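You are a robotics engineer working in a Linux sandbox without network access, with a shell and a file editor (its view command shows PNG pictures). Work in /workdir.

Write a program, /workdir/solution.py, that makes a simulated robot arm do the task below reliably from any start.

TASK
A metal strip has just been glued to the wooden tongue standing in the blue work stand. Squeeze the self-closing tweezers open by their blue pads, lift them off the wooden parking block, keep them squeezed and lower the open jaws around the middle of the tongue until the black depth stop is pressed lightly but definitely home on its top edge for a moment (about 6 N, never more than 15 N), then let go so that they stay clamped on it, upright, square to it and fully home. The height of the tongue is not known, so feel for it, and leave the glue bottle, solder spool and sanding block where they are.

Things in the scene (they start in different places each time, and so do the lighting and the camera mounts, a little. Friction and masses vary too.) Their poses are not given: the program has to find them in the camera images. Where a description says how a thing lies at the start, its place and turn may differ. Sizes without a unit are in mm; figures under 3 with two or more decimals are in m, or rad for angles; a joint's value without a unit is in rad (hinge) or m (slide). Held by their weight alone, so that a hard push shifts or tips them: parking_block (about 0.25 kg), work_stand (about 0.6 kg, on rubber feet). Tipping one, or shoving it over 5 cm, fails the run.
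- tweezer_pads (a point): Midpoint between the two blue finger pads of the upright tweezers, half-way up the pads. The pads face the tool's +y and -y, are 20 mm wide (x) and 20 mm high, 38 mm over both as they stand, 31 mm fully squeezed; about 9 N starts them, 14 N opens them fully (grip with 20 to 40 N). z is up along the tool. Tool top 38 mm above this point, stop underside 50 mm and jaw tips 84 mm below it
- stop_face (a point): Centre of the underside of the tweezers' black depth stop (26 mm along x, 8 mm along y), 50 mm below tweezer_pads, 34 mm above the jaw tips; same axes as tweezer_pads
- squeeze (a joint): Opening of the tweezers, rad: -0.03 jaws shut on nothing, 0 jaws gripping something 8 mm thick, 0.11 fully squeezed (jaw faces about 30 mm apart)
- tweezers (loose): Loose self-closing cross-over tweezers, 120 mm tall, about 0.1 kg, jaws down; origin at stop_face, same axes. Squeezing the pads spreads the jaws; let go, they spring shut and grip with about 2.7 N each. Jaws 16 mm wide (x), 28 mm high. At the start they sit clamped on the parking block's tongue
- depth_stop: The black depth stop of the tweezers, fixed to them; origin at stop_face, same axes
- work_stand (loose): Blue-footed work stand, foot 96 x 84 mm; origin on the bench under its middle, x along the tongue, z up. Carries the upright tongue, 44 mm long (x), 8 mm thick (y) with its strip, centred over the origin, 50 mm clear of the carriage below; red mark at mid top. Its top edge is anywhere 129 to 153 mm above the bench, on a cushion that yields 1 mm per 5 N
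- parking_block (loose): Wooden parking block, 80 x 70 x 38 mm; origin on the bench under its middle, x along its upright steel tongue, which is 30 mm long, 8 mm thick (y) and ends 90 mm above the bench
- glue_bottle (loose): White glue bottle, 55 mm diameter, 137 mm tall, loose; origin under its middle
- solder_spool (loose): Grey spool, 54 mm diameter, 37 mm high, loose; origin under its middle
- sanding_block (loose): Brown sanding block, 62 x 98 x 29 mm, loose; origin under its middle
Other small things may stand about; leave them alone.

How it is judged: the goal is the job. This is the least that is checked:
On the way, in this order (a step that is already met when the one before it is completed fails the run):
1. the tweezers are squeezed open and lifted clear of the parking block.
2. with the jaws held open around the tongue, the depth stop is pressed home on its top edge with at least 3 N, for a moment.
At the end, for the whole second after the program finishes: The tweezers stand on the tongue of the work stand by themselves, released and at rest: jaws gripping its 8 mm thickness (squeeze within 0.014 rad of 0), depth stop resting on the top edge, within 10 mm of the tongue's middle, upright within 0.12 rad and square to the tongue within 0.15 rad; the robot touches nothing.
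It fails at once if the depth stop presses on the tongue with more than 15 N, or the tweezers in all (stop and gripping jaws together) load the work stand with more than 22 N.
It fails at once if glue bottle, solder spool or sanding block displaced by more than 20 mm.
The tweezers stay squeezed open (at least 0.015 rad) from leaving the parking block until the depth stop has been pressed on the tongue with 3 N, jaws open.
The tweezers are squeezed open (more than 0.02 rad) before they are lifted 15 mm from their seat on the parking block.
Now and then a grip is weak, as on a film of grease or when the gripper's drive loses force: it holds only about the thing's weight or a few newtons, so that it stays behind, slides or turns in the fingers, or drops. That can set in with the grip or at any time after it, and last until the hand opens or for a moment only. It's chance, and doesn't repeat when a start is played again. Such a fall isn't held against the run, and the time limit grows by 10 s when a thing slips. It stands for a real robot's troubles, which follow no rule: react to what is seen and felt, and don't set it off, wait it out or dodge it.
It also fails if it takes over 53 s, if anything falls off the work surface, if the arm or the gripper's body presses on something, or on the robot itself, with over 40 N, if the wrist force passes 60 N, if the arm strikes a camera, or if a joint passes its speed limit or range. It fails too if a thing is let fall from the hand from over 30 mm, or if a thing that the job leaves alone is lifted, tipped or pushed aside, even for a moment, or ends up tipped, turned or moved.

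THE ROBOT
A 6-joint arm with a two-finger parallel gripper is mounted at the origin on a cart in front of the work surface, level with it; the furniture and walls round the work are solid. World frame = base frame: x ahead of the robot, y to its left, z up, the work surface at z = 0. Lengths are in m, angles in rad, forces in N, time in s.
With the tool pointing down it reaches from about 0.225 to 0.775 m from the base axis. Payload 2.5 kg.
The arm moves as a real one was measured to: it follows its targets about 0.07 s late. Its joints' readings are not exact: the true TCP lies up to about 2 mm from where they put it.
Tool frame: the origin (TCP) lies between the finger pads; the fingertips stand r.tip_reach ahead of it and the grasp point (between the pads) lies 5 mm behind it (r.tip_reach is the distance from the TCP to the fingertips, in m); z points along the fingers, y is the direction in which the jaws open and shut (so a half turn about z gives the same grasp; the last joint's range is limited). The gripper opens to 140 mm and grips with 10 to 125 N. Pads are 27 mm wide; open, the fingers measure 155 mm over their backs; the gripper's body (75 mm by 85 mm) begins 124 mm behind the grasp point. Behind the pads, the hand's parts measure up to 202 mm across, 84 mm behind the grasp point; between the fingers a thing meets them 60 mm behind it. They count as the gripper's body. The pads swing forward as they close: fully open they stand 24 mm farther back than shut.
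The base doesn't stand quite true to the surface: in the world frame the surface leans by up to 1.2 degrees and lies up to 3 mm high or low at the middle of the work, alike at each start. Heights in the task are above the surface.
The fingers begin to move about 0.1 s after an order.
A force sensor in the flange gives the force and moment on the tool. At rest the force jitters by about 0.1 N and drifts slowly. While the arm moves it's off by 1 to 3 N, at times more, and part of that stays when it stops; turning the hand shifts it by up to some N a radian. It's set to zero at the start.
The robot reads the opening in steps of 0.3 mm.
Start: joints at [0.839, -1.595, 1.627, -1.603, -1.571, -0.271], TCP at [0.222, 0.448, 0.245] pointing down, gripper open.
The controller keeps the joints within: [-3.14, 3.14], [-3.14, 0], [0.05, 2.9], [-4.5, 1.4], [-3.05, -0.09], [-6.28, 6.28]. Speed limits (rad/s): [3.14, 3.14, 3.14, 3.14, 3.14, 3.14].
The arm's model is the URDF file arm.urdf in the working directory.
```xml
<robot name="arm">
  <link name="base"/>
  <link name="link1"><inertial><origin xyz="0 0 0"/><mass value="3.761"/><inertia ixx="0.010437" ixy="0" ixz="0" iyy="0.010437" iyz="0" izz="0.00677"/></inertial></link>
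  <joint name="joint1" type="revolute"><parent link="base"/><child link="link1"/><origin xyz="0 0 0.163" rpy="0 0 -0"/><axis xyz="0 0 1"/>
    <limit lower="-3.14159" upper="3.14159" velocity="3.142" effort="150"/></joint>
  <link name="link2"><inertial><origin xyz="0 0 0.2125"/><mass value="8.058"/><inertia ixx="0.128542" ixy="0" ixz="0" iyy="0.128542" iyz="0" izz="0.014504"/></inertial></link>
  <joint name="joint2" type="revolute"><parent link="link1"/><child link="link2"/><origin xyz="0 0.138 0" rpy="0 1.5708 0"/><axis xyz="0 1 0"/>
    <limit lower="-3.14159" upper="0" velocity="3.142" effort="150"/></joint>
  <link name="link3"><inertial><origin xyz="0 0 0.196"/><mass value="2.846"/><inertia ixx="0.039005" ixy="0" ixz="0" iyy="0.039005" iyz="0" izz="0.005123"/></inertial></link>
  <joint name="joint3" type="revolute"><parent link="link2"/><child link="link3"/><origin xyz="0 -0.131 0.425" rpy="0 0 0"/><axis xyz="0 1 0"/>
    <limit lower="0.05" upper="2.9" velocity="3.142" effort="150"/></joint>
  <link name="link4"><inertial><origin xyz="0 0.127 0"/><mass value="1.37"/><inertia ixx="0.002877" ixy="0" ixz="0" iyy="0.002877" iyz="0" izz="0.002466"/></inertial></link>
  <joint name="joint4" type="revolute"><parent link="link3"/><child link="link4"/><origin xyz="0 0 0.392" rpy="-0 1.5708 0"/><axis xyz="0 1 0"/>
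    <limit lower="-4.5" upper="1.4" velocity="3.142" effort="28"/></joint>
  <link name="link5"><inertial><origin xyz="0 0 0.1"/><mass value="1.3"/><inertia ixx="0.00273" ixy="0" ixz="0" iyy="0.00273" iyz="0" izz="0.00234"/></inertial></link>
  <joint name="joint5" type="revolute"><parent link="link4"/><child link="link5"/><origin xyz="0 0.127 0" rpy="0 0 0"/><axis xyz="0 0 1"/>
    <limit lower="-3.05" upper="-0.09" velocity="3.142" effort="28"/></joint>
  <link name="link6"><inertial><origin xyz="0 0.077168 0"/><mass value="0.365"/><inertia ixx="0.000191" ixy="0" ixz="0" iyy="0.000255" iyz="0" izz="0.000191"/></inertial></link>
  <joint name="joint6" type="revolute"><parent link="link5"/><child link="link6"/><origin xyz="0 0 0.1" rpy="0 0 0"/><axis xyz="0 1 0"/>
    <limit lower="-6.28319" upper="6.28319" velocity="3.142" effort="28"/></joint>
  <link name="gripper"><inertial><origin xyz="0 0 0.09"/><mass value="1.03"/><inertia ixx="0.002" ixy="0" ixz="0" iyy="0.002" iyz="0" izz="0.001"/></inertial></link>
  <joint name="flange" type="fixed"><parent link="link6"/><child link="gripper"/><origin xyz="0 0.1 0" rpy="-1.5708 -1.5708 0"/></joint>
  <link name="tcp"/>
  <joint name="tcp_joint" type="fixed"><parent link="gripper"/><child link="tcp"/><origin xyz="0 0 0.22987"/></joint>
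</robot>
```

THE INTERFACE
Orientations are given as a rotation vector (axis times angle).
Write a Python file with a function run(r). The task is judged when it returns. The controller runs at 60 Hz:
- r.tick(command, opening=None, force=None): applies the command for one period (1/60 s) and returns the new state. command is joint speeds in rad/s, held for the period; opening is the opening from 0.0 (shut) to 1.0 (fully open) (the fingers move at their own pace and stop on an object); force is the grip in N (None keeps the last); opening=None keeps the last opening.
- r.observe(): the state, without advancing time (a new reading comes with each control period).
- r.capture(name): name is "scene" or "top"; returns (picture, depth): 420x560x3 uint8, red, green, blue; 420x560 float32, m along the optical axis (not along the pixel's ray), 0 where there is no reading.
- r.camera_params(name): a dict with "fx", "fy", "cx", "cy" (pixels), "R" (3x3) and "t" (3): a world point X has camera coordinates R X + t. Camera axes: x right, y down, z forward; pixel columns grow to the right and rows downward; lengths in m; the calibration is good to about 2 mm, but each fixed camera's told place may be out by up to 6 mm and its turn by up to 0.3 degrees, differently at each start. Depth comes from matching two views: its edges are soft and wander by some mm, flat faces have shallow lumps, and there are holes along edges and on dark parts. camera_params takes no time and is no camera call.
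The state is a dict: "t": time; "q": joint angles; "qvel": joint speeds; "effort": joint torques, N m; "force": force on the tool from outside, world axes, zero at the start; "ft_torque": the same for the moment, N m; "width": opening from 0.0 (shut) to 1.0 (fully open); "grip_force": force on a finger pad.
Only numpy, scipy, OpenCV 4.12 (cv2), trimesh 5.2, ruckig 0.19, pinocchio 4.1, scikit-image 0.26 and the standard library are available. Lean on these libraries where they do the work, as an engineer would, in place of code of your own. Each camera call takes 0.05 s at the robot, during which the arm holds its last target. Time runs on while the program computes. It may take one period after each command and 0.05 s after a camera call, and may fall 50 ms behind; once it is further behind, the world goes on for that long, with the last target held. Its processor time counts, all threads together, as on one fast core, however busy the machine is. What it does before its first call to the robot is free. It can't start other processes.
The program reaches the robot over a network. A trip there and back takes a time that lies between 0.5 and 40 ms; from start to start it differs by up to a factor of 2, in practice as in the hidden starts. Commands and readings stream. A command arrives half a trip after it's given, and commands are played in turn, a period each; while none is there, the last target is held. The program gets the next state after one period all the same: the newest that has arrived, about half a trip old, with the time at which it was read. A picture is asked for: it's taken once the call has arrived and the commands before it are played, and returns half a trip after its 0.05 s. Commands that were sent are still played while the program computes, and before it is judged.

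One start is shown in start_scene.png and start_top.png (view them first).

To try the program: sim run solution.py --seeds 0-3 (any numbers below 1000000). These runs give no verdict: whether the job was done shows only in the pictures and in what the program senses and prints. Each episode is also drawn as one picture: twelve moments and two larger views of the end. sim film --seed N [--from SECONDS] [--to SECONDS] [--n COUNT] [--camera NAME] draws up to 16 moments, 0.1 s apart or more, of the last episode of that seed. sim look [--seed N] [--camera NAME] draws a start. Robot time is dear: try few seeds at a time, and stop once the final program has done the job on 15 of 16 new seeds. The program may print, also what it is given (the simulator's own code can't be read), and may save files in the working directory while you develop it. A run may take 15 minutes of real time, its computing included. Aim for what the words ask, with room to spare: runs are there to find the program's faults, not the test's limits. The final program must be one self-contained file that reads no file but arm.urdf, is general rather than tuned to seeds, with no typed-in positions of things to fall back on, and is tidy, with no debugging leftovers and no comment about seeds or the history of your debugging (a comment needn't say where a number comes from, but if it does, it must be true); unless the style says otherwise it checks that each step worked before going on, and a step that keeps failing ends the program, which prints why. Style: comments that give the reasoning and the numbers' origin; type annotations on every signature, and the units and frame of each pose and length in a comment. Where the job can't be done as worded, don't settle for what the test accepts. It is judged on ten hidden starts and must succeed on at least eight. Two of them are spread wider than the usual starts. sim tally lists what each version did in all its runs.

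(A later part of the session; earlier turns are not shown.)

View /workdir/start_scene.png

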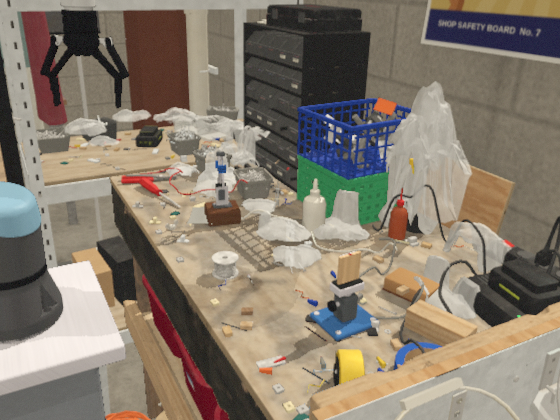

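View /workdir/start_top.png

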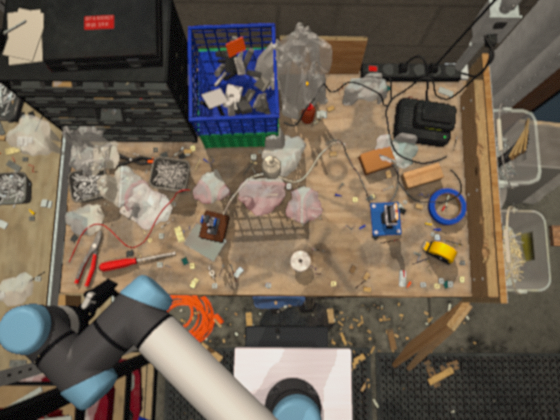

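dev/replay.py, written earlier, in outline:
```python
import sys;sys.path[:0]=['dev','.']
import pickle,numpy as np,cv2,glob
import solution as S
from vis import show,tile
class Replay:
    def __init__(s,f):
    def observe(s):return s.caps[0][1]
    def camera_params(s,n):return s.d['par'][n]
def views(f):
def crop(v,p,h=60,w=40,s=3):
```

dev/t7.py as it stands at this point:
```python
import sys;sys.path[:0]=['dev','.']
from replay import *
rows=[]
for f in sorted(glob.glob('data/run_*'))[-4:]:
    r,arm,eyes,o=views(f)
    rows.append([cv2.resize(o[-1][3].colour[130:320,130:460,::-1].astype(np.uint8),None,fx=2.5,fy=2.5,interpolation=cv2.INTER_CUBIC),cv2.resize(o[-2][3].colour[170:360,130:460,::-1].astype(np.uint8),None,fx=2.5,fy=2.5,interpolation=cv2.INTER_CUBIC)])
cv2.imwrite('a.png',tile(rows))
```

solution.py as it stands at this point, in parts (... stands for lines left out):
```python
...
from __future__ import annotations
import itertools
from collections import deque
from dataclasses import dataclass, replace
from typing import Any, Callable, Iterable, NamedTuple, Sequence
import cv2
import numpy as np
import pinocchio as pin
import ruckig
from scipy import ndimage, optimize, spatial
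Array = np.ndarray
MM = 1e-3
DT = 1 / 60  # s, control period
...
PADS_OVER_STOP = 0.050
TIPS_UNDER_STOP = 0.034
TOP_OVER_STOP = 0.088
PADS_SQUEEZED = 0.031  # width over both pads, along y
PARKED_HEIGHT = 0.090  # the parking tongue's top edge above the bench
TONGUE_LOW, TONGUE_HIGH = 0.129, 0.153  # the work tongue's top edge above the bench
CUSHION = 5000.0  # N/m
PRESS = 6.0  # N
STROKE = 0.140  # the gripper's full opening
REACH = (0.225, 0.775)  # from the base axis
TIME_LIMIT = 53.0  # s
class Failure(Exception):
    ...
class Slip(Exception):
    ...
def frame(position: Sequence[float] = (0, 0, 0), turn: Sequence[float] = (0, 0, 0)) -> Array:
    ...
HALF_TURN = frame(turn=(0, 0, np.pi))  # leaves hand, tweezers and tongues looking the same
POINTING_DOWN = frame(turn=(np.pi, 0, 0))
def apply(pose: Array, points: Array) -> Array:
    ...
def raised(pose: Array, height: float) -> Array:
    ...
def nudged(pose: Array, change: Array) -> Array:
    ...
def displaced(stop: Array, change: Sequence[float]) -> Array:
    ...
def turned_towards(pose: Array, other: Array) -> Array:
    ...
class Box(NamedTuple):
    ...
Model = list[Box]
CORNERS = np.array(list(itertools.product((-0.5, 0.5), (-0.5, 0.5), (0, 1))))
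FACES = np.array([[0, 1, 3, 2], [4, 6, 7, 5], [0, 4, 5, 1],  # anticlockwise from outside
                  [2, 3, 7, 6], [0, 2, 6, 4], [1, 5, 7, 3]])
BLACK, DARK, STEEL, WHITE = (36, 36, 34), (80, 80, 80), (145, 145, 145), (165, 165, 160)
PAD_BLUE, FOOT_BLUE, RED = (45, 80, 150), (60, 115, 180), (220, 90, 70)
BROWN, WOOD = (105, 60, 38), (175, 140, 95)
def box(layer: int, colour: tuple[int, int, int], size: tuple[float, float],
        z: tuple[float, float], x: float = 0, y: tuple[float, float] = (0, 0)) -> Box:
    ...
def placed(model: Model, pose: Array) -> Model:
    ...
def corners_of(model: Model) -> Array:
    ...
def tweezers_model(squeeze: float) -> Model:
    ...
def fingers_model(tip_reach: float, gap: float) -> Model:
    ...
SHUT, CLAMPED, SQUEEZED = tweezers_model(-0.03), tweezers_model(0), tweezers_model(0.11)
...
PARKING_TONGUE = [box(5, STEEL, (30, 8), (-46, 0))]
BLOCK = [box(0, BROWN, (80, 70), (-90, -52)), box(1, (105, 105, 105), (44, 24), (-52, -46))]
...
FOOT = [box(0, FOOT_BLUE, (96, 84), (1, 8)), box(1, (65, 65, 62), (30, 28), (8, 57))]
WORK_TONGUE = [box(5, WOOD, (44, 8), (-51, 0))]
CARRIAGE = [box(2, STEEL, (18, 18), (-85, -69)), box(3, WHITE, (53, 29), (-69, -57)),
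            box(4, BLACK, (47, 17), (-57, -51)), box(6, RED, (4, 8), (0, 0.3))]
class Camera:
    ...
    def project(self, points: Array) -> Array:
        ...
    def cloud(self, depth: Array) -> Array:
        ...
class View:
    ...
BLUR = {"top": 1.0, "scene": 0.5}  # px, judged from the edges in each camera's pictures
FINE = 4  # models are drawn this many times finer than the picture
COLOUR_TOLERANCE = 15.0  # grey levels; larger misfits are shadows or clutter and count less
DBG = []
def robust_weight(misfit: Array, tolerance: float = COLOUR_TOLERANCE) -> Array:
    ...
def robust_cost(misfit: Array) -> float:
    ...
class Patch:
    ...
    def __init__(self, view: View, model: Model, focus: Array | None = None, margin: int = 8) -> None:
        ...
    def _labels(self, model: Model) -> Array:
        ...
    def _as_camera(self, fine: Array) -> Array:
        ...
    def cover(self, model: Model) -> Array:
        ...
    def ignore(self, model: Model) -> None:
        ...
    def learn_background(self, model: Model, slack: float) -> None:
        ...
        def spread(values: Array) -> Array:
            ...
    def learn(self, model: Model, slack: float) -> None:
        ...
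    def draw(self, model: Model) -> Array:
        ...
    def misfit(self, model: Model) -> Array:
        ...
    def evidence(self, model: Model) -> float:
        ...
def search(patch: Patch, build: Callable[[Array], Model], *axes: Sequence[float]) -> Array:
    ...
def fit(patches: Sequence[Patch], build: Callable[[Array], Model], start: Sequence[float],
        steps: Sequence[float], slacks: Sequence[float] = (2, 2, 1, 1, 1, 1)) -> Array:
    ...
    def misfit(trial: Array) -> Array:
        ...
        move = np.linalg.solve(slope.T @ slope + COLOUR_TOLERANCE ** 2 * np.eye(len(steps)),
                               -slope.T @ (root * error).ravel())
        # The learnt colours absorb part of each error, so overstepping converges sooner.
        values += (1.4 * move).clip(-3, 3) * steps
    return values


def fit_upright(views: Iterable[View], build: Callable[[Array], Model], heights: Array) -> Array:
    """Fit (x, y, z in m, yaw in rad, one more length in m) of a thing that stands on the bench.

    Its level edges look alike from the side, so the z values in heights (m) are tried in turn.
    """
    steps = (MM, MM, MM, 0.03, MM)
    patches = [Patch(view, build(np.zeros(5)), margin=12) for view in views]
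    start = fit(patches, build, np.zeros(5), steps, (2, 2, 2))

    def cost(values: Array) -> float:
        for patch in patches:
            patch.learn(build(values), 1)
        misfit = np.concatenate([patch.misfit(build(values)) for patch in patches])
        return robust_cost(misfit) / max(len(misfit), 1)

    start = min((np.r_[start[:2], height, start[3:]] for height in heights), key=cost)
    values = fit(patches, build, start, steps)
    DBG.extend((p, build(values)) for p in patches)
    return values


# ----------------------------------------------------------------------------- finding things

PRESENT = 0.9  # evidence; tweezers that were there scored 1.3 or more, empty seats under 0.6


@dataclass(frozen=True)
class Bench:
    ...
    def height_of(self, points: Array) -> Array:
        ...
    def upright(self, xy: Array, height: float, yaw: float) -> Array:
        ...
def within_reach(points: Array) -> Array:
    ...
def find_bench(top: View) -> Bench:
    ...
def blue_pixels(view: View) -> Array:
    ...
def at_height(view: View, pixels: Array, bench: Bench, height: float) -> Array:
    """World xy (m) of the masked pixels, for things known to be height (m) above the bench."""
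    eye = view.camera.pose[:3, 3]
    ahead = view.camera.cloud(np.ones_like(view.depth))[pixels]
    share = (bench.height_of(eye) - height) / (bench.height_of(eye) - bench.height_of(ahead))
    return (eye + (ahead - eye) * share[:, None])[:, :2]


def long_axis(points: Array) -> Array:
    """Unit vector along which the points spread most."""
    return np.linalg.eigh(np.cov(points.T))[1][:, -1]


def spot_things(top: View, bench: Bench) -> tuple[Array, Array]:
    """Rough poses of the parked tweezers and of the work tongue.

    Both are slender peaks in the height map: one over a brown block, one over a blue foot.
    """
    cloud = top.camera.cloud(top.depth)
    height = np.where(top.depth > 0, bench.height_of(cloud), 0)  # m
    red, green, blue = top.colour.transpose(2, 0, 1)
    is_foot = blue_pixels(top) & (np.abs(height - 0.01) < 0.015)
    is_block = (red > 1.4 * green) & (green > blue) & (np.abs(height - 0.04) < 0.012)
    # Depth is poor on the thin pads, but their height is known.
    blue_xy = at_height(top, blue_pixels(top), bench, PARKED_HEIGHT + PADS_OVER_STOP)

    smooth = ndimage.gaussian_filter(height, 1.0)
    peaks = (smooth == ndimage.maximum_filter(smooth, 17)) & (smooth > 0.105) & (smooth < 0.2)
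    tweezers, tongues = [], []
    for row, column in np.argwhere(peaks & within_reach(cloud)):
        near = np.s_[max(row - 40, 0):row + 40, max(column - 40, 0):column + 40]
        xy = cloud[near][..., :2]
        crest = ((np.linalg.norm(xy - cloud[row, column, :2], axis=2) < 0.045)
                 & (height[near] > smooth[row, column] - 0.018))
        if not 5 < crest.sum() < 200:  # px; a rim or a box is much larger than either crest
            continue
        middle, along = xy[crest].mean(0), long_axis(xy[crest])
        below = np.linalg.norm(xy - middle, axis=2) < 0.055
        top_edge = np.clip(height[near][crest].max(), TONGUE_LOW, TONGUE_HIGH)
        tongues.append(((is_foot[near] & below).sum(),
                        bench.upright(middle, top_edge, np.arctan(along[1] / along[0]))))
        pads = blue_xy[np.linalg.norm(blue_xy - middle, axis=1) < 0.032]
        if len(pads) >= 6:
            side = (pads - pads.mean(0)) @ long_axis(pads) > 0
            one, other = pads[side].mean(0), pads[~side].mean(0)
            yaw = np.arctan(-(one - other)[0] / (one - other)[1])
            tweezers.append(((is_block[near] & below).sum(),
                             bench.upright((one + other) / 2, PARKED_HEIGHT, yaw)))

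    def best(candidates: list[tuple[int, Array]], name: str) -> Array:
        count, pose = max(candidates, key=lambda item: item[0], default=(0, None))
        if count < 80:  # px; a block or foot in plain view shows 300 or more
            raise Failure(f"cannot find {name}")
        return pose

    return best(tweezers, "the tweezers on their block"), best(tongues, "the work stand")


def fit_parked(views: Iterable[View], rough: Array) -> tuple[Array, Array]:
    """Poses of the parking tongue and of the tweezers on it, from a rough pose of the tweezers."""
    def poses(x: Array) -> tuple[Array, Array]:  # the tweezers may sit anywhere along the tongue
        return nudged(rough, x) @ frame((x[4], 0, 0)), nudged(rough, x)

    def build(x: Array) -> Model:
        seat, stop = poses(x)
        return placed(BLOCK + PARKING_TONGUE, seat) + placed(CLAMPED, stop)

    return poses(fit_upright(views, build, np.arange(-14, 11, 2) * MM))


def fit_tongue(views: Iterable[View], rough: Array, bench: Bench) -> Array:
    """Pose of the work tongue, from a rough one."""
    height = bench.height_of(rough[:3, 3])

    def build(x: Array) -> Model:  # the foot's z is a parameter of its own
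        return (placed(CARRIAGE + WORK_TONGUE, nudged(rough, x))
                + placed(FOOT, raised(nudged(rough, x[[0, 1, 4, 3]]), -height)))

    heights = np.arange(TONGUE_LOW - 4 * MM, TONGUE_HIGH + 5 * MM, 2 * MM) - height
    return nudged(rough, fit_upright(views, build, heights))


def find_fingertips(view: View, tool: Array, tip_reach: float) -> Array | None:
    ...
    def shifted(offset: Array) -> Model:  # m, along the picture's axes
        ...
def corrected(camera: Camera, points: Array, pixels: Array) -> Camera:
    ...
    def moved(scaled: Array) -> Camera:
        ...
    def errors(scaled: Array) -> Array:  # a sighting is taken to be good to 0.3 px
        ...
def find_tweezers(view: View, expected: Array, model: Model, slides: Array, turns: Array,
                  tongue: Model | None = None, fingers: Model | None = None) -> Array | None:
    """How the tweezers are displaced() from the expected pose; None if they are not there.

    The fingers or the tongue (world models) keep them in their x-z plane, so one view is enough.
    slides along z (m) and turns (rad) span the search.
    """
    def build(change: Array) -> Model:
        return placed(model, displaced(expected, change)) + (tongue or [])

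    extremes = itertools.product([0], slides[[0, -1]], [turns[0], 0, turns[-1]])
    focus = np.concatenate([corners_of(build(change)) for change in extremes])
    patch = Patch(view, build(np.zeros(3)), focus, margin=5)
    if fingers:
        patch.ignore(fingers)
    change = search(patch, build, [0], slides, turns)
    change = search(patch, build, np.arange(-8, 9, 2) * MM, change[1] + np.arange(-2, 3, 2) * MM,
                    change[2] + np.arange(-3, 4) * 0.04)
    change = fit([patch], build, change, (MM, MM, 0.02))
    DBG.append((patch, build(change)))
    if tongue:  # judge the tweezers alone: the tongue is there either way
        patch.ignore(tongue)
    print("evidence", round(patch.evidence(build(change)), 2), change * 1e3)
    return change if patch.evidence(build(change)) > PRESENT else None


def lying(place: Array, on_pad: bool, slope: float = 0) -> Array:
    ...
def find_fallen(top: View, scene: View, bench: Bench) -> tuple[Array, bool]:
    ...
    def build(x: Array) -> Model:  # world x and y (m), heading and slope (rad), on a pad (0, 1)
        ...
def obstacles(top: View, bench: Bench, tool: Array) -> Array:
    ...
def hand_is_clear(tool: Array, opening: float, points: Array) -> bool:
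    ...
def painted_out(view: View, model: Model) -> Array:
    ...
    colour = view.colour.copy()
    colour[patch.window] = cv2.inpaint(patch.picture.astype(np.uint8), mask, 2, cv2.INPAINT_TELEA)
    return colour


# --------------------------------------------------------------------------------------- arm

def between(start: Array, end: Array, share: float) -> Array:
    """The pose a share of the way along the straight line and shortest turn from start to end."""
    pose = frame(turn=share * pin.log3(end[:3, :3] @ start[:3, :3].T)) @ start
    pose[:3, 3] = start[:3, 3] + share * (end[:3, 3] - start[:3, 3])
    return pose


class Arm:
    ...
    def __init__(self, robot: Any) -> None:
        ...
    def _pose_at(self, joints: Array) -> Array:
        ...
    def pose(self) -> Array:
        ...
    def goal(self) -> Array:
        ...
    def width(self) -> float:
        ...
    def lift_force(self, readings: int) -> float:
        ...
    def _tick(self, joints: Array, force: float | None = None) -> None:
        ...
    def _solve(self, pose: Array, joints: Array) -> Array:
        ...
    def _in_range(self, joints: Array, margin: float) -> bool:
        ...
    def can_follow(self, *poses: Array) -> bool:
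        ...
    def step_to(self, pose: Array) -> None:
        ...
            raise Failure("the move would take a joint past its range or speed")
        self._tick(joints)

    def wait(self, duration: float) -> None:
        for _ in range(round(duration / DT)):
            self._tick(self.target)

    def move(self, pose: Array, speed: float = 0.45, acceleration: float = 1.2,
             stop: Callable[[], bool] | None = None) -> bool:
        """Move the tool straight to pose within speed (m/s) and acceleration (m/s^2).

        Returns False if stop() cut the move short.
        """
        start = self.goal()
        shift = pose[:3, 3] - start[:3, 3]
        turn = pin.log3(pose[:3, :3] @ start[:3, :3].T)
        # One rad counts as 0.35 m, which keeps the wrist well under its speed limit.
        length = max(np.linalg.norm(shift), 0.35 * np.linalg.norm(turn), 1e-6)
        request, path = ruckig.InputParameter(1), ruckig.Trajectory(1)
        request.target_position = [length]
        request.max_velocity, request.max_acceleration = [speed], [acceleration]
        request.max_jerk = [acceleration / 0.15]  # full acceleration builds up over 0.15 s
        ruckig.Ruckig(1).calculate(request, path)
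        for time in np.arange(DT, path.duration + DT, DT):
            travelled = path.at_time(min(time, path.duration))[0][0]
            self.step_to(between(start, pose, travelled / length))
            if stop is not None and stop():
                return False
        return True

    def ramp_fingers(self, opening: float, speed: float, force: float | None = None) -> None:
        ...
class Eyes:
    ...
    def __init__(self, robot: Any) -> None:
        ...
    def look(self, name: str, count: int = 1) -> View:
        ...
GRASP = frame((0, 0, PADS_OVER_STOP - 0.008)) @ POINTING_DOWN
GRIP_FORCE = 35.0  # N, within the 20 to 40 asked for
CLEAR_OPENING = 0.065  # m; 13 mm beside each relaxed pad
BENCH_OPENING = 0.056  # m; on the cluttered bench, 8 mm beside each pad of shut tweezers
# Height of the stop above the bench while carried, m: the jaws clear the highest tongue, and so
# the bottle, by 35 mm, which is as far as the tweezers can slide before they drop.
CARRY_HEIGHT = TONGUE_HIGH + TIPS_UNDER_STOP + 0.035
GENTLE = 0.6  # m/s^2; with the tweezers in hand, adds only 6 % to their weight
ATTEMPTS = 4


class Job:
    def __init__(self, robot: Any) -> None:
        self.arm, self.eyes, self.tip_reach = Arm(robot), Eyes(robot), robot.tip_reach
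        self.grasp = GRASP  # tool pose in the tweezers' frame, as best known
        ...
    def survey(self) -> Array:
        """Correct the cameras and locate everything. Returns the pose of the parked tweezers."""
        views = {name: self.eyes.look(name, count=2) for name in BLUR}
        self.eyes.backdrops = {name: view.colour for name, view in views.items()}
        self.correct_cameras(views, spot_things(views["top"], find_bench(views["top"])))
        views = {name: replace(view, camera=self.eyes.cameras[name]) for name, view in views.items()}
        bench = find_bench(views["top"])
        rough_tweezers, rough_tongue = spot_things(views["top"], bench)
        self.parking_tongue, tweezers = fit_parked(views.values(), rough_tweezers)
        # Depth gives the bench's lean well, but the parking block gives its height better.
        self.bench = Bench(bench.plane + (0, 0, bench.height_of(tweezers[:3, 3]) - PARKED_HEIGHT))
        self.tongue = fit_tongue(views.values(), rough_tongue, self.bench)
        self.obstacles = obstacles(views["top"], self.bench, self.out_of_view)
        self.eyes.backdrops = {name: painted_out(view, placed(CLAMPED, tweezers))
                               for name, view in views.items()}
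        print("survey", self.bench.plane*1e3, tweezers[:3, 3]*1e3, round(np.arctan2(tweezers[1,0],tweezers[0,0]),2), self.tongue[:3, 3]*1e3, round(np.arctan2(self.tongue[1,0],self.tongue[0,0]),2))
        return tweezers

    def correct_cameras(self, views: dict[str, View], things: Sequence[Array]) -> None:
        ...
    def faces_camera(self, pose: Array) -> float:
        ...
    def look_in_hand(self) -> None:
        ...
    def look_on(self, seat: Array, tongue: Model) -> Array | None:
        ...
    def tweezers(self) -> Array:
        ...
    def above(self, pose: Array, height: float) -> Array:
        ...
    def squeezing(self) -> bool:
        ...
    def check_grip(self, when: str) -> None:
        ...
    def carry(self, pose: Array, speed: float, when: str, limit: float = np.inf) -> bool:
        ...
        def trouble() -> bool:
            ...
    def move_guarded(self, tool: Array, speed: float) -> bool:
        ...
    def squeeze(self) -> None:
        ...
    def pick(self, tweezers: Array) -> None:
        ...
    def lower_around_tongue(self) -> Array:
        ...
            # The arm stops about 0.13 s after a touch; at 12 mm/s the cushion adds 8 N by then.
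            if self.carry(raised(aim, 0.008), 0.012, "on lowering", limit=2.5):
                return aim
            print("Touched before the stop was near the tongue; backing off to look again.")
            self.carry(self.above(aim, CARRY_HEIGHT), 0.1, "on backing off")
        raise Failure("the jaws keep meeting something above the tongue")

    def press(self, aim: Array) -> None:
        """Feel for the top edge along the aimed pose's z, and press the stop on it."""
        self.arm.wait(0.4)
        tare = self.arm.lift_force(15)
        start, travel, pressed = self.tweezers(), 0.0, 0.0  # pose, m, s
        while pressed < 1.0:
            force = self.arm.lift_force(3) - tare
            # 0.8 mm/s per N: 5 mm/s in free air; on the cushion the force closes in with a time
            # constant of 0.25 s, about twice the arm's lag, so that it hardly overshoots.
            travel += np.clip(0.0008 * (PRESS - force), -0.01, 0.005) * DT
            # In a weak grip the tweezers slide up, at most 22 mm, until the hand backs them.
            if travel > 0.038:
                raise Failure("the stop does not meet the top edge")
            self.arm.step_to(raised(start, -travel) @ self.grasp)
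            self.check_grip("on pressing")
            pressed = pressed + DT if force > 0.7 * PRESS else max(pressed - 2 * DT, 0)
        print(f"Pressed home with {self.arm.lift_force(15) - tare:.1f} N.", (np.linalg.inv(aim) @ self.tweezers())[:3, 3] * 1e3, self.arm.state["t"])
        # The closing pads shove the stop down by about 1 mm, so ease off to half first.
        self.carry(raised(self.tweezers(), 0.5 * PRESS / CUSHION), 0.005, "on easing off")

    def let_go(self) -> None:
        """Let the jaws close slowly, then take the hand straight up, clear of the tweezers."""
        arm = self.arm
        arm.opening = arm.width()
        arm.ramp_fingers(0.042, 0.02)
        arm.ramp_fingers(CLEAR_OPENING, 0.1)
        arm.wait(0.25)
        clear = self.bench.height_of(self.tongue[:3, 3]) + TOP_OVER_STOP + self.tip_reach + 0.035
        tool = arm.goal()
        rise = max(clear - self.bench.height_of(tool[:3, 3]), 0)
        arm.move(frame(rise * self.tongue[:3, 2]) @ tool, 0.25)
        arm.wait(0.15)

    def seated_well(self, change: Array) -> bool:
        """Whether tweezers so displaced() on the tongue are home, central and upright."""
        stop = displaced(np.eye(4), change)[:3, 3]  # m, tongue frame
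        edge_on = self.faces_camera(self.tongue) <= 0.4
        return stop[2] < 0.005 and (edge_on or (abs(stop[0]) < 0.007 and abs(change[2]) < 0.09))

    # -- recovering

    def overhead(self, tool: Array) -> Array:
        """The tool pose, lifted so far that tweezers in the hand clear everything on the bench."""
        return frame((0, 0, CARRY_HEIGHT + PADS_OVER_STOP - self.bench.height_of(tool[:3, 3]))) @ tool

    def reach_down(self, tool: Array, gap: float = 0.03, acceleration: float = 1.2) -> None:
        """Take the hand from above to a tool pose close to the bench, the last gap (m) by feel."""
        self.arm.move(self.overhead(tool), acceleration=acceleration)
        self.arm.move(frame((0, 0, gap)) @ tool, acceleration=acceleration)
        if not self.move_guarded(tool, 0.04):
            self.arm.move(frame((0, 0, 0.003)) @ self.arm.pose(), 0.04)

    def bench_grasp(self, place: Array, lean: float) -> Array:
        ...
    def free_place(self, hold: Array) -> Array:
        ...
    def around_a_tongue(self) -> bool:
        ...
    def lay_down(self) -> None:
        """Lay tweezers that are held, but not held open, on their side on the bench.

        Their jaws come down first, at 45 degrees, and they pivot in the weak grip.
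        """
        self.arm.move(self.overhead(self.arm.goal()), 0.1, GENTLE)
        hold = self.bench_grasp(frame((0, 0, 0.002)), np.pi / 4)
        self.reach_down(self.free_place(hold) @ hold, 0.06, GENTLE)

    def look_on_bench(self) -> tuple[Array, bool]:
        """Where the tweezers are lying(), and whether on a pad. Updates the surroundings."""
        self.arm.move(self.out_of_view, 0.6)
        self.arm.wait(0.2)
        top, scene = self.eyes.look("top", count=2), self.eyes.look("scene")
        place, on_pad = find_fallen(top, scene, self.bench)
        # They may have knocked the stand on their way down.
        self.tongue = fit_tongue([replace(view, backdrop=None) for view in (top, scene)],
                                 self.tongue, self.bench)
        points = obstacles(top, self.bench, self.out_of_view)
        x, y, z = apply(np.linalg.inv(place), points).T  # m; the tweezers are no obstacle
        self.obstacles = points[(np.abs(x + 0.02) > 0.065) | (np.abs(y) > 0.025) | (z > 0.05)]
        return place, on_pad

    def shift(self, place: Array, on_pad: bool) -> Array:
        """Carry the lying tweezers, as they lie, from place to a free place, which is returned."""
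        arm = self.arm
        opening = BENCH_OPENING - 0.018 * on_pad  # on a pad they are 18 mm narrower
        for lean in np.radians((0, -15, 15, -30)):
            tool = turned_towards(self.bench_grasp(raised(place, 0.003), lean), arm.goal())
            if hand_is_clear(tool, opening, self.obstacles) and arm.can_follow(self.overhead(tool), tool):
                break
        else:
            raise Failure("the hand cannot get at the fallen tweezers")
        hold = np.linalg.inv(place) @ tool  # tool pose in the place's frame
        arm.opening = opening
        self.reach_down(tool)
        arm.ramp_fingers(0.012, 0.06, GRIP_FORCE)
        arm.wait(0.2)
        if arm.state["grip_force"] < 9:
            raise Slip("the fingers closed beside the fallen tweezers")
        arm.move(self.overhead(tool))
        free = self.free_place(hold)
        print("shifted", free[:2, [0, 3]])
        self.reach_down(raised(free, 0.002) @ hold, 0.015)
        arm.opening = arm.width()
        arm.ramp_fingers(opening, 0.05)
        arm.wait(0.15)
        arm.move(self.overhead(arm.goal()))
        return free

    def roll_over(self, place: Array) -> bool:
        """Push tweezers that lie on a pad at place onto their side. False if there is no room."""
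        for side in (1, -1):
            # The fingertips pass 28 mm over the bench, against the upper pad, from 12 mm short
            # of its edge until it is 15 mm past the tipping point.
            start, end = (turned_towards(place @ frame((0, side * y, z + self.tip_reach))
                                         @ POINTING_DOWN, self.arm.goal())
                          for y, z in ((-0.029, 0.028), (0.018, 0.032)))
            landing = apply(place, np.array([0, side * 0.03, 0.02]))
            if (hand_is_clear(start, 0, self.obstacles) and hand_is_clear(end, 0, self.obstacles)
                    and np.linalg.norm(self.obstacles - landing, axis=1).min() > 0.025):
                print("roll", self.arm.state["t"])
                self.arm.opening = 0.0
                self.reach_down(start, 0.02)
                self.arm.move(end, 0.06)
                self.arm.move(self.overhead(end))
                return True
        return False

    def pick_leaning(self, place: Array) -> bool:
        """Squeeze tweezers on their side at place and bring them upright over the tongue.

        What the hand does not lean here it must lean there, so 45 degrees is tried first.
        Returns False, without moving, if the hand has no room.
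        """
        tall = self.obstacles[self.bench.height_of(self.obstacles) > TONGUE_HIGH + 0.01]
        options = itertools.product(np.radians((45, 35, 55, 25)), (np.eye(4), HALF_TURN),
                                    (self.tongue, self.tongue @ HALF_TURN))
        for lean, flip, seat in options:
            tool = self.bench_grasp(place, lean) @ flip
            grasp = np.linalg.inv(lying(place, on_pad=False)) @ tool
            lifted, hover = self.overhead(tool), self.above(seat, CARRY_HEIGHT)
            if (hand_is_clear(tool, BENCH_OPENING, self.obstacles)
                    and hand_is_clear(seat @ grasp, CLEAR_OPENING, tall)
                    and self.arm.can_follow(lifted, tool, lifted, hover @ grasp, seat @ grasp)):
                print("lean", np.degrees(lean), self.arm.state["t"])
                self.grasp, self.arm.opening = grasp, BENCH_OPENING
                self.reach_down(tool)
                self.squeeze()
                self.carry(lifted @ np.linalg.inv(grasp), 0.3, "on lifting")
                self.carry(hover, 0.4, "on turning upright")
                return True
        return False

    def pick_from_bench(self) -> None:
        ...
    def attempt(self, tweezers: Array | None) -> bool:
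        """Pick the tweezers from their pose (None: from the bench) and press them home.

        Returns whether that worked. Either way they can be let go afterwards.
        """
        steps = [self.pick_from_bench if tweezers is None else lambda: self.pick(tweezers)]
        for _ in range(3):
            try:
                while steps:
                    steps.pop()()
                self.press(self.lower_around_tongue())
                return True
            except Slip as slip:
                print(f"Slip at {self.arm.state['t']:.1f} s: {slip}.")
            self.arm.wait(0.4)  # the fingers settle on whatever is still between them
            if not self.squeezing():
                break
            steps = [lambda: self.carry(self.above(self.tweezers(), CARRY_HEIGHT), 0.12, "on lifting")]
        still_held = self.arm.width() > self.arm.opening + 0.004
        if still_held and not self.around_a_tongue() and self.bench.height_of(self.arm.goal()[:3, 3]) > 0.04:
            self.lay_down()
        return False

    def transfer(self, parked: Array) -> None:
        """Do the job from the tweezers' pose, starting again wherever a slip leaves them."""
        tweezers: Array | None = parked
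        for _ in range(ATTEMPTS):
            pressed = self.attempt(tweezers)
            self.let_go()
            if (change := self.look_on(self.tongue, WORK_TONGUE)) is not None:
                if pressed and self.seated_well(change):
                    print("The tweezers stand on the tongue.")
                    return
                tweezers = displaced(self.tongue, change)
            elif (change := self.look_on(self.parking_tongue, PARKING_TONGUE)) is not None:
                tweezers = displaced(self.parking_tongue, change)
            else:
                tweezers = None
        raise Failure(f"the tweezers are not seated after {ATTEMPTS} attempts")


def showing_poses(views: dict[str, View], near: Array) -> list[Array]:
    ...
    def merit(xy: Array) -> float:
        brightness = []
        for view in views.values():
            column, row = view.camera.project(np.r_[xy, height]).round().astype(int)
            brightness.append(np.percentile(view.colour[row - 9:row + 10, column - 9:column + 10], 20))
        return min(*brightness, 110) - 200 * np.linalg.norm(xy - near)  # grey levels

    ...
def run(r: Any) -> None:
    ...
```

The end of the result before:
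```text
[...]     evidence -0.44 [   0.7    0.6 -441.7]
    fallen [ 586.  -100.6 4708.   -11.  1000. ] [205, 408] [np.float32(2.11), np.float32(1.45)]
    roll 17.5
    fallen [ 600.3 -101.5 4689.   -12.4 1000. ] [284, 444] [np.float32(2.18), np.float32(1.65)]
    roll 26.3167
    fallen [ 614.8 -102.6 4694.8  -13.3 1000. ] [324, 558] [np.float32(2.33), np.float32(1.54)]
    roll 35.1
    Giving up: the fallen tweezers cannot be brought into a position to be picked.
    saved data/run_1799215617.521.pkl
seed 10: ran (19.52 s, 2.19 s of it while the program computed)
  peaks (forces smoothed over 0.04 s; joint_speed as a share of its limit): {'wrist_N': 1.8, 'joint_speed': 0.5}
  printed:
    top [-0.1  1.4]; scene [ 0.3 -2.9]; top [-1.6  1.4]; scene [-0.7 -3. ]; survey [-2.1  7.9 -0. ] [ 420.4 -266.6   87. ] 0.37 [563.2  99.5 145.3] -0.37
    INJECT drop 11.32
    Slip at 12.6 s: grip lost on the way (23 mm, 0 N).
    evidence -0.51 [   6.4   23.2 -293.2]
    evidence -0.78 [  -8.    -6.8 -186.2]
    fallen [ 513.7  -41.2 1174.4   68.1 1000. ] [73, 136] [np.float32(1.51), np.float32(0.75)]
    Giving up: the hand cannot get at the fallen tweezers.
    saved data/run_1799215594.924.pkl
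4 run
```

```bash
cd /workdir; python3 - <<'E'
v=open('dev/part_vision.py').read()
def rep(s,a,b):
    assert a in s,a
    return s.replace(a,b)
a=v.index('def fit_upright(');b=v.index('# ----------------------------------------------------------------------------- finding')
v=v[:a]+'''def fit_upright(views: Iterable[View], build: Callable[[Array], Model], yaws: Array,
                heights: Array) -> Array:
    """Fit (x, y, z in m, yaw in rad, one more length in m) of a thing that stands on the bench.

    Yaw and z have false minima, so the values in yaws (rad) and heights (m) are tried in turn.
    """
    steps = (MM, MM, MM, 0.03, MM)
    patches = [Patch(view, build(np.zeros(5)), margin=12) for view in views]

    def cost(values: Array) -> float:
        for patch in patches:
            patch.learn(build(values), 1)
        misfit = np.concatenate([patch.misfit(build(values)) for patch in patches])
        return robust_cost(misfit) / max(len(misfit), 1)

    # The two best yaws are both followed up, because the parking block is nearly square.
    starts = sorted((np.array([0, 0, 0, yaw, 0]) for yaw in yaws), key=cost)
    starts = starts[:1] + [start for start in starts if abs(np.sin(start[3] - starts[0][3])) > 0.7][:1]
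    results = []
    for start in starts:
        start = fit(patches, build, start, steps, (2, 2, 2))
        start = min((np.r_[start[:2], height, start[3:]] for height in heights), key=cost)
        results.append(fit(patches, build, start, steps))
    values = min(results, key=cost)
    print("costs", [round(cost(x), 2) for x in results], end=" ")
    if np.hypot(values[0], values[1]) > 0.015:  # m; depth alone is good to some mm
        raise Failure("a model does not fit the pictures where the depth puts the thing")
    DBG.extend((p, build(values)) for p in patches)
    return values


'''+v[b:]
a=v.index('def spot_things(');b=v.index('    def best(candidates')
v=v[:a]+'''def spot_things(top: View, bench: Bench) -> tuple[Array, Array]:
    """Rough poses of the parked tweezers (their yaw unknown) and of the work tongue.

    Both are slender peaks in the height map: one over a brown block, one over a blue foot.
    """
    cloud = top.camera.cloud(top.depth)
    height = np.where(top.depth > 0, bench.height_of(cloud), 0)  # m
    red, green, blue = top.colour.transpose(2, 0, 1)
    is_foot = blue_pixels(top) & (np.abs(height - 0.01) < 0.015)
    is_block = (red > 1.4 * green) & (green > blue) & (np.abs(height - 0.04) < 0.012)
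    smooth = ndimage.gaussian_filter(height, 1.0)
    peaks = (smooth == ndimage.maximum_filter(smooth, 17)) & (smooth > 0.105) & (smooth < 0.2)
    tweezers, tongues = [], []
    for row, column in np.argwhere(peaks & within_reach(cloud)):
        near = np.s_[max(row - 40, 0):row + 40, max(column - 40, 0):column + 40]
        xy = cloud[near][..., :2]
        crest = ((np.linalg.norm(xy - cloud[row, column, :2], axis=2) < 0.045)
                 & (height[near] > smooth[row, column] - 0.018))
        if not 5 < crest.sum() < 200:  # px; a rim or a box is much larger than either crest
            continue
        middle = xy[crest].mean(0)
        along = np.linalg.eigh(np.cov(xy[crest].T))[1][:, -1]
        below = np.linalg.norm(xy - middle, axis=2) < 0.055
        top_edge = np.clip(height[near][crest].max(), TONGUE_LOW, TONGUE_HIGH)
        tongues.append(((is_foot[near] & below).sum(),
                        bench.upright(middle, top_edge, np.arctan2(along[1], along[0]))))
        tweezers.append(((is_block[near] & below).sum(), bench.upright(middle, PARKED_HEIGHT, 0)))

'''+v[b:]
a=v.index('def long_axis(');b=v.index('def spot_things(');v=v[:a]+v[b:]
v=rep(v,"fit_upright(views, build, np.arange(-14, 11, 2) * MM))","fit_upright(views, build, np.radians(np.arange(-90, 90, 10)),\n                             np.arange(-14, 11, 2) * MM))")
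v=rep(v,"fit_upright(views, build, heights))","fit_upright(views, build, np.arange(-2, 3) * 0.1, heights))")
v=rep(v,'''    patch = Patch(view, build(np.zeros(3)), focus, margin=5)
''','''    # Where the depth shows something far behind them, a change is only the arm's shadow.
    farthest = apply(np.linalg.inv(view.camera.pose), focus)[:, 2].max() + 0.04
    far = ndimage.binary_erosion(view.depth > farthest, iterations=2)
    view = replace(view, backdrop=np.where(far[..., None], view.colour, view.backdrop))
    patch = Patch(view, build(np.zeros(3)), focus, margin=5)
''')
open('dev/part_vision.py','w').write(v)

s=open('dev/part_job.py').read()
s=rep(s,"speed: float = 0.45, acceleration: float = 1.2,","speed: float = 0.5, acceleration: float = BRISK,")
s=rep(s,"acceleration: float = 1.2) -> None","acceleration: float = BRISK) -> None")
s=rep(s,"GENTLE = 0.6  # m/s^2; with the tweezers in hand, adds only 6 % to their weight\n","")
s=rep(s,"def between(","BRISK = 2.0  # m/s^2, with an empty hand\nGENTLE = 0.6  # m/s^2, with the tweezers in hand: it adds only 6 % to their weight\n\n\ndef between(")
s=rep(s,"self.out_of_view, 0.6)","self.out_of_view)")
s=rep(s,"hold) @ hold, 0.06, GENTLE)","hold) @ hold, 0.08, GENTLE)")
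a=s.index('            # The fingertips pass 28');b=s.index('    def pick_leaning(')
s=s[:a]+'''            # The fingertips (y and z in m) start 10 mm short of the upper pad's edge and push it
            # past the tipping point. They rise as they go: their friction then lifts that edge,
            # where a level push would pin it down and only slide the tweezers along.
            path = [turned_towards(place @ frame((0, side * y, z + self.tip_reach)) @ POINTING_DOWN,
                                   self.arm.goal())
                    for y, z in ((-0.027, 0.018), (-0.018, 0.018), (0.010, 0.036), (0.020, 0.036))]
            landing = apply(place, np.array([0, side * 0.03, 0.02]))
            if (all(hand_is_clear(tool, 0, self.obstacles) for tool in path)
                    and np.linalg.norm(self.obstacles - landing, axis=1).min() > 0.025):
                print("roll", self.arm.state["t"])
                self.arm.opening = 0.0
                self.reach_down(path[0])
                for tool in path[1:]:
                    self.arm.move(tool, 0.06)
                self.arm.move(self.overhead(path[-1]))
                return True
        return False

'''+s[b:]
s=rep(s,'''    def press(self, aim: Array) -> None:
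        """Feel for the top edge along the aimed pose's z, and press the stop on it."""''','''    def press(self, aim: Array) -> bool:
        """Feel for the top edge along the aimed pose's z and press on it. False if that fails."""''')
s=rep(s,'''            # In a weak grip the tweezers slide up, at most 22 mm, until the hand backs them.
            if travel > 0.038:
                raise Failure("the stop does not meet the top edge")
''','''            # In a weak grip the tweezers slide up until the hand backs them, which is with the
            # TCP 23 mm over the top edge. 10 mm lower, something else is wrong.
            if apply(np.linalg.inv(aim), self.arm.goal()[:3, 3])[2] < 0.013:
                print(f"The stop cannot be pressed with more than {force:.1f} N.")
                return False
''')
s=rep(s,'''"on easing off")
''','''"on easing off")
        return True
''')
s=rep(s,'''                self.press(self.lower_around_tongue())
                return True
''','''                return self.press(self.lower_around_tongue())
''')
s=rep(s,'''        arm.opening = arm.width()
        arm.ramp_fingers(0.042, 0.02)
''','''        if arm.state["grip_force"] > 0.5:
            arm.opening = arm.width()
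            arm.ramp_fingers(0.042, 0.02)
''')
s=rep(s,"stop[2] < 0.005","stop[2] < 0.003")
s=rep(s,'''                tweezers = displaced(self.tongue, change)
''','''                if pressed and self.arm.state["t"] > TIME_LIMIT - 16:  # s; what a new try takes
                    raise Failure("the tweezers sit askew on the tongue, with no time to redo it")
                tweezers = displaced(self.tongue, change)
''')
s=rep(s,'''            column, row = view.camera.project(np.r_[xy, height]).round().astype(int)
            brightness.append(np.percentile(view.colour[row - 9:row + 10, column - 9:column + 10], 20))
''','''            pixel = view.camera.project(np.r_[xy, height])
            inside = np.all((pixel > 20) & (pixel < np.subtract(view.depth.shape[::-1], 20)))
            around = cv2.getRectSubPix(view.colour, (19, 19), tuple(pixel))
            brightness.append(np.percentile(around, 20) if inside else -np.inf)
''')
open('dev/part_job.py','w').write(s)
E
cat dev/part_vision.py dev/part_job.py > solution.py
cat > dev/t10.py <<'E'
import sys;sys.path[:0]=['dev','.']
from replay import *
import time
np.set_printoptions(precision=1,suppress=True,linewidth=200)
rng=np.random.default_rng(0)
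for k,f in enumerate(sorted(glob.glob('data/run_*'))[:11]):
    r,arm,first,o=setup(f);t0=time.time()
    b=S.find_bench(first['top']);p0,t=S.spot_things(first['top'],b);seat,p=S.fit_parked(first.values(),p0);b=S.Bench(b.plane+(0,0,b.height_of(p[:3,3])-.09));t=S.fit_tongue(first.values(),t,b)
    yaw=lambda T:round(np.arctan(T[1,0]/T[0,0]),2)
    print(p[:3,3]*1e3,yaw(p),(p-p0)[:3,3]*1e3,t[:3,3]*1e3,yaw(t),round(time.time()-t0,2))
    for _ in range(2):
        _,p2=S.fit_parked(first.values(),S.nudged(p0,rng.uniform(-1,1,4)*[.003,.003,.004,.1]));print((p2-p)[:3,3]*1e3,yaw(p2))
    bd=S.painted_out(first['scene'],S.placed(S.CLAMPED,p))
    if k<3:continue
    n,st,T,v=o[8];v=S.replace(v,backdrop=bd)
    S.find_tweezers(v,T@np.linalg.inv(S.GRASP),S.SQUEEZED,np.arange(-32,21,4)*1e-3,np.arange(-6,7)*.08,fingers=S.placed(S.fingers_model(.014,.031),T))
    for N,tg in((t,S.WORK_TONGUE),(seat,S.PARKING_TONGUE)):S.find_tweezers(S.replace(o[9][3],backdrop=bd),N,S.CLAMPED,np.arange(-4,29,4)*1e-3,np.arange(-4,5)*.08,tongue=S.placed(tg,N))
    S.find_tweezers(S.replace(first['scene'],backdrop=bd),seat,S.CLAMPED,np.arange(-4,29,4)*1e-3,np.arange(-4,5)*.08,tongue=S.placed(S.PARKING_TONGUE,seat))
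E
OMP_NUM_THREADS=1 python3 dev/t10.py
```

```text
costs [0.44, 0.89] costs [1.03] [435.8 -69.3  87.5] -0.45 [-2.3 -0.7 -8.9] [559.3 198.7 144.4] -0.44 1.2
costs [0.44, 0.87] [-0.1 -0.1 -0.3] -0.45
costs [0.44, 0.89] [-0.1 -0.1 -0.2] -0.45
costs [0.49, 0.89] costs [0.67] [498.4 125.6  88.9] -0.14 [-2.1 -0.7 -3.4] [ 547.1 -158.7  144.7] 0.45 1.32
costs [0.49, 0.91] [-0.   0.   0.1] -0.14
costs [0.48, 0.9] [-0.  -0.   0.3] -0.14
costs [0.42, 0.85] costs [0.8] [ 503.  -233.2   85.8] 0.25 [-1.9  1.6 -7.4] [514.7 116.9 128.7] -0.49 1.48
costs [0.66, 0.84] [ 0.4  0.2 -0.2] 0.5
costs [0.43, 0.84] [-0.3  0.  -0.2] 0.26
costs [0.72, 0.33] costs [0.53] [426.1  61.8  88.1] -0.34 [ 1.8 -0.2 -5.8] [ 412.3 -127.8  141.2] 0.08 1.35
costs [0.33, 0.72] [-0.  0. -0.] -0.34
costs [0.32, 0.73] [-0.   0.   0.2] -0.34
evidence 1.66 [-0.7  3.2  4.9]
evidence 1.88 [0.1 0.7 9. ]
evidence -1.51 [ 6.8 -8.2 82.6]
evidence 2.27 [-4.4  0.3 -0.9]
costs [0.89, 1.31] costs [0.62] [578.5  83.4  87.5] -0.47 [ 1.7  7.3 -5.2] [ 442.2 -260.7  149.6] -0.21 1.38
costs [0.89, 1.28] [-0.  -0.1  0.2] -0.47
costs [0.89, 1.28] [0.1 0.1 0. ] -0.46
evidence 2.9 [0.7 2.9 2. ]
evidence 2.17 [-0.4  0.4 -2.2]
evidence -0.75 [ 3.7 -2.3 66.4]
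evidence 2.11 [ 4.5 -0.2 -2. ]
costs [0.41, 0.85] costs [0.63] [541.3 -84.6  86.5] -0.35 [-3.8 -2.6 -7.3] [480.4 284.1 147.2] -0.43 1.34
costs [0.84, 0.41] [ 0. -0.  0.] -0.35
costs [0.41, 0.86] [-0. -0.  0.] -0.35
evidence 2.24 [ 0.4  2.8 -2.2]
evidence 1.84 [  0.1   0.2 -14.6]
evidence -1.38 [ 2.6 -6.2 36.4]
evidence 1.75 [0.9 1.  6.8]
costs [0.39, 0.86] costs [0.51] [ 494.8 -188.4   87.8] -0.21 [-2.4 -0.7 -6.3] [489.1 176.9 151.9] -0.13 1.42
costs [0.39, 0.84] [-0.   0.2 -0.1] -0.22
costs [0.8, 0.4] [ 0.4 -0.3 -0. ] -0.23
evidence 2.67 [ 0.9  1.8 14.4]
evidence 1.83 [-0.1  0.2 -8.8]
evidence -1.55 [   3.5   -6.7 -166.3]
evidence 1.88 [-2.7  0.2 13.7]
costs [0.42, 0.84] costs [1.32] [ 420.  -266.7   86.9] 0.37 [-2.3  2.2 -6.4] [563.1  99.4 145.3] -0.37 1.52
costs [0.42, 0.85] [0.3 0.2 0. ] 0.37
costs [0.42, 0.83] [0.8 0.1 0.2] 0.35
evidence 0.96 [ 0.2  0.7 18.9]
evidence 1.44 [0.2 0.2 9.9]
evidence -1.51 [  -8.3   -6.7 -195.4]
evidence 1.33 [ 3.7 -0.4  0.8]
costs [0.88, 0.89] costs [0.55] [511.6 156.   87.2] 1.03 [-2.1  2.5 -6.1] [ 447.4 -268.8  136.1] -0.28 1.32
costs [0.57, 0.93] [-3.3 -4.4  1.3] 0.34
costs [0.9, 0.57] [-3.2 -4.5  1.3] 0.33
evidence 2.93 [-1.9  2.6  7.4]
evidence 2.22 [-0.3  0.4  0.1]
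evidence -0.89 [ 10.7  -4.3 151.4]
evidence 0.84 [ 2.   1.3 83.6]
costs [0.97, 0.54] costs [0.73] [499.4 188.3  88.5] 0.42 [-2.8 -6.1 -4.4] [ 586.7 -220.6  145.3] 0.28 1.29
costs [1.01, 0.61] [-0.2  1.4 -0.4] 0.31
costs [0.96, 0.98] [0.8 3.6 0.4] 0.9
evidence 1.73 [ 0.9  1.9 24. ]
evidence 1.28 [ -0.    0.5 -24.9]
evidence -0.95 [  -0.3    1.8 -448.2]
evidence 1.99 [ -1.6   0.6 -23.7]
costs [0.46, 0.96] costs [0.61] [ 442.9 -230.2   87.7] -0.17 [-1.2  2.5 -6.5] [449.8 210.  132.3] 0.29 1.49
costs [0.47, 0.97] [ 0.3  0.1 -0. ] -0.2
costs [0.46, 0.96] [-0.1 -0.1  0. ] -0.17
evidence 2.11 [-0.6  1.2 -4.8]
evidence 1.8 [0.4 0.5 9.7]
evidence -1.65 [   0.2   -6.5 -186.3]
evidence 1.68 [0.1 0.5 9.6]
```

```bash
cd /workdir; python3 - <<'E'
v=open('dev/part_vision.py').read()
def rep(s,a,b):
    assert a in s,a
    return s.replace(a,b)
a=v.index('    # The two best yaws');b=v.index('        start = min((np.r_')
v=v[:a]+'''    results = []
    for yaw in yaws:
        start = fit(patches, build, (0, 0, 0, yaw, 0), steps, (2, 2, 2))
'''+v[b:]
v=rep(v,"yaws: Array,\n                heights","yaws: Sequence[float],\n                heights")
v=rep(v,"np.radians(np.arange(-90, 90, 10)),\n                             np.arange(-14, 11, 2) * MM))","(0, np.pi / 2), np.arange(-14, 11, 2) * MM))")
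v=rep(v,"np.arange(-2, 3) * 0.1, heights","(-0.08, 0.08), heights")
v=rep(v,"(their yaw unknown)","(up to a quarter turn)")
v=rep(v,'''        tweezers.append(((is_block[near] & below).sum(), bench.upright(middle, PARKED_HEIGHT, 0)))
''','''        block = xy[is_block[near] & (np.linalg.norm(xy - middle, axis=2) < 0.062)]
        if len(block):
            centre, _, angle = cv2.minAreaRect((block / MM).astype(np.float32))
            tweezers.append((len(block), bench.upright((middle + np.multiply(centre, MM)) / 2,
                                                       PARKED_HEIGHT, np.radians(angle))))
''')
open('dev/part_vision.py','w').write(v)
E
cat dev/part_vision.py dev/part_job.py > solution.py; sed -i 's/if k<3:continue/print("rough yaw",yaw(p0),round(yaw(p0)-np.pi\/2,2));continue/;s/\[.003,.003,.004,.1\]/[.003,.003,.004,.15]/' dev/t10.py; OMP_NUM_THREADS=1 python3 dev/t10.py
```

```text
costs [0.9, 0.44] costs [1.03, 1.02] [435.8 -69.4  87.5] -0.45 [-0.1 -0.9 -8.8] [559.7 199.8 143.9] -0.4 1.21
costs [0.9, 0.44] [-0.  -0.  -0.3] -0.45
costs [0.89, 0.44] [-0.  -0.  -0.2] -0.45
rough yaw 1.07 -0.5
costs [0.89, 0.49] costs [0.67, 0.67] [498.3 125.5  88.9] -0.14 [-4.2  0.5 -3.4] [ 547.1 -158.7  144.7] 0.45 1.39
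costs [0.89, 0.49] [0.  0.  0.1] -0.14
costs [0.9, 0.49] [ 0.1 -0.  -0. ] -0.15
rough yaw 1.43 -0.14
costs [0.43, 0.8] costs [0.8, 0.8] [ 502.6 -233.4   85.6] 0.26 [ 1.7 -0.4 -7.5] [514.7 117.  128.6] -0.49 1.43
costs [0.43, 0.81] [0.1 0.1 0. ] 0.26
costs [0.43, 0.81] [-0.1  0.   0.2] 0.26
rough yaw 0.27 -1.3
costs [0.72, 0.33] costs [0.53, 0.53] [426.1  61.9  88.1] -0.34 [-0.9  0.9 -5.8] [ 412.3 -127.8  141.2] 0.08 1.37
costs [0.74, 0.33] [-0.  -0.1  0. ] -0.34
costs [0.72, 0.32] [-0.  -0.1  0.2] -0.34
rough yaw 1.24 -0.33
costs [1.27, 0.89] costs [0.62, 0.62] [578.6  83.6  87.3] -0.46 [ 3.9  3.6 -5.4] [ 442.2 -260.7  149.6] -0.21 1.44
costs [1.29, 0.89] [-0.1 -0.2  0.4] -0.46
costs [1.26, 0.89] [-0.1 -0.2  0.4] -0.46
rough yaw 1.16 -0.41
costs [0.86, 0.41] costs [0.63, 0.63] [541.3 -84.6  86.5] -0.34 [-1.2 -1.6 -7.3] [480.4 284.1 147.2] -0.43 1.31
costs [0.86, 0.41] [ 0. -0.  0.] -0.35
costs [0.85, 0.41] [0.  0.1 0. ] -0.34
rough yaw 1.25 -0.32
costs [0.85, 0.39] costs [0.51, 0.51] [ 494.8 -188.4   87.8] -0.21 [-2.6 -0.3 -6.4] [489.1 176.9 151.9] -0.13 1.47
costs [0.86, 0.39] [ 0.2  0.3 -0.1] -0.21
costs [0.82, 0.4] [ 0.2 -0.  -0.1] -0.22
rough yaw 1.43 -0.14
costs [0.42, 0.79] costs [1.32, 1.32] [ 420.4 -266.5   87.1] 0.37 [ 0.9  1.6 -6.2] [563.1  99.5 145.3] -0.37 1.58
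costs [0.42, 0.8] [-0.1 -0.1 -0. ] 0.36
costs [0.42, 0.79] [ 0.1 -0.  -0.4] 0.36
rough yaw 0.33 -1.24
costs [0.57, 0.87] costs [0.55, 0.55] [508.4 151.4  88.6] 0.33 [-3.5 -0.9 -4.7] [ 447.4 -268.8  136.1] -0.28 1.49
costs [0.57, 0.91] [-0.2  0.1 -0.2] 0.34
costs [0.57, 0.9] [ 0.   0.1 -0.3] 0.34
rough yaw 0.35 -1.22
costs [0.55, 0.97] costs [0.73, 0.73] [499.2 188.2  88.4] 0.41 [-1.3 -3.3 -4.5] [ 586.6 -220.6  145.3] 0.28 1.38
costs [0.54, 0.96] [-0.2  0.   0.1] 0.41
costs [0.54, 0.97] [-0.1  0.2 -0.3] 0.42
rough yaw 0.42 -1.15
costs [0.94, 0.46] costs [0.61, 0.61] [ 442.9 -230.3   87.7] -0.15 [-0.9 -0.  -6.5] [449.9 210.  132.3] 0.29 1.35
costs [0.93, 0.46] [-0.1  0.   0.1] -0.15
costs [0.94, 0.46] [-0.1  0.1 -0.1] -0.14
rough yaw 1.46 -0.11
```

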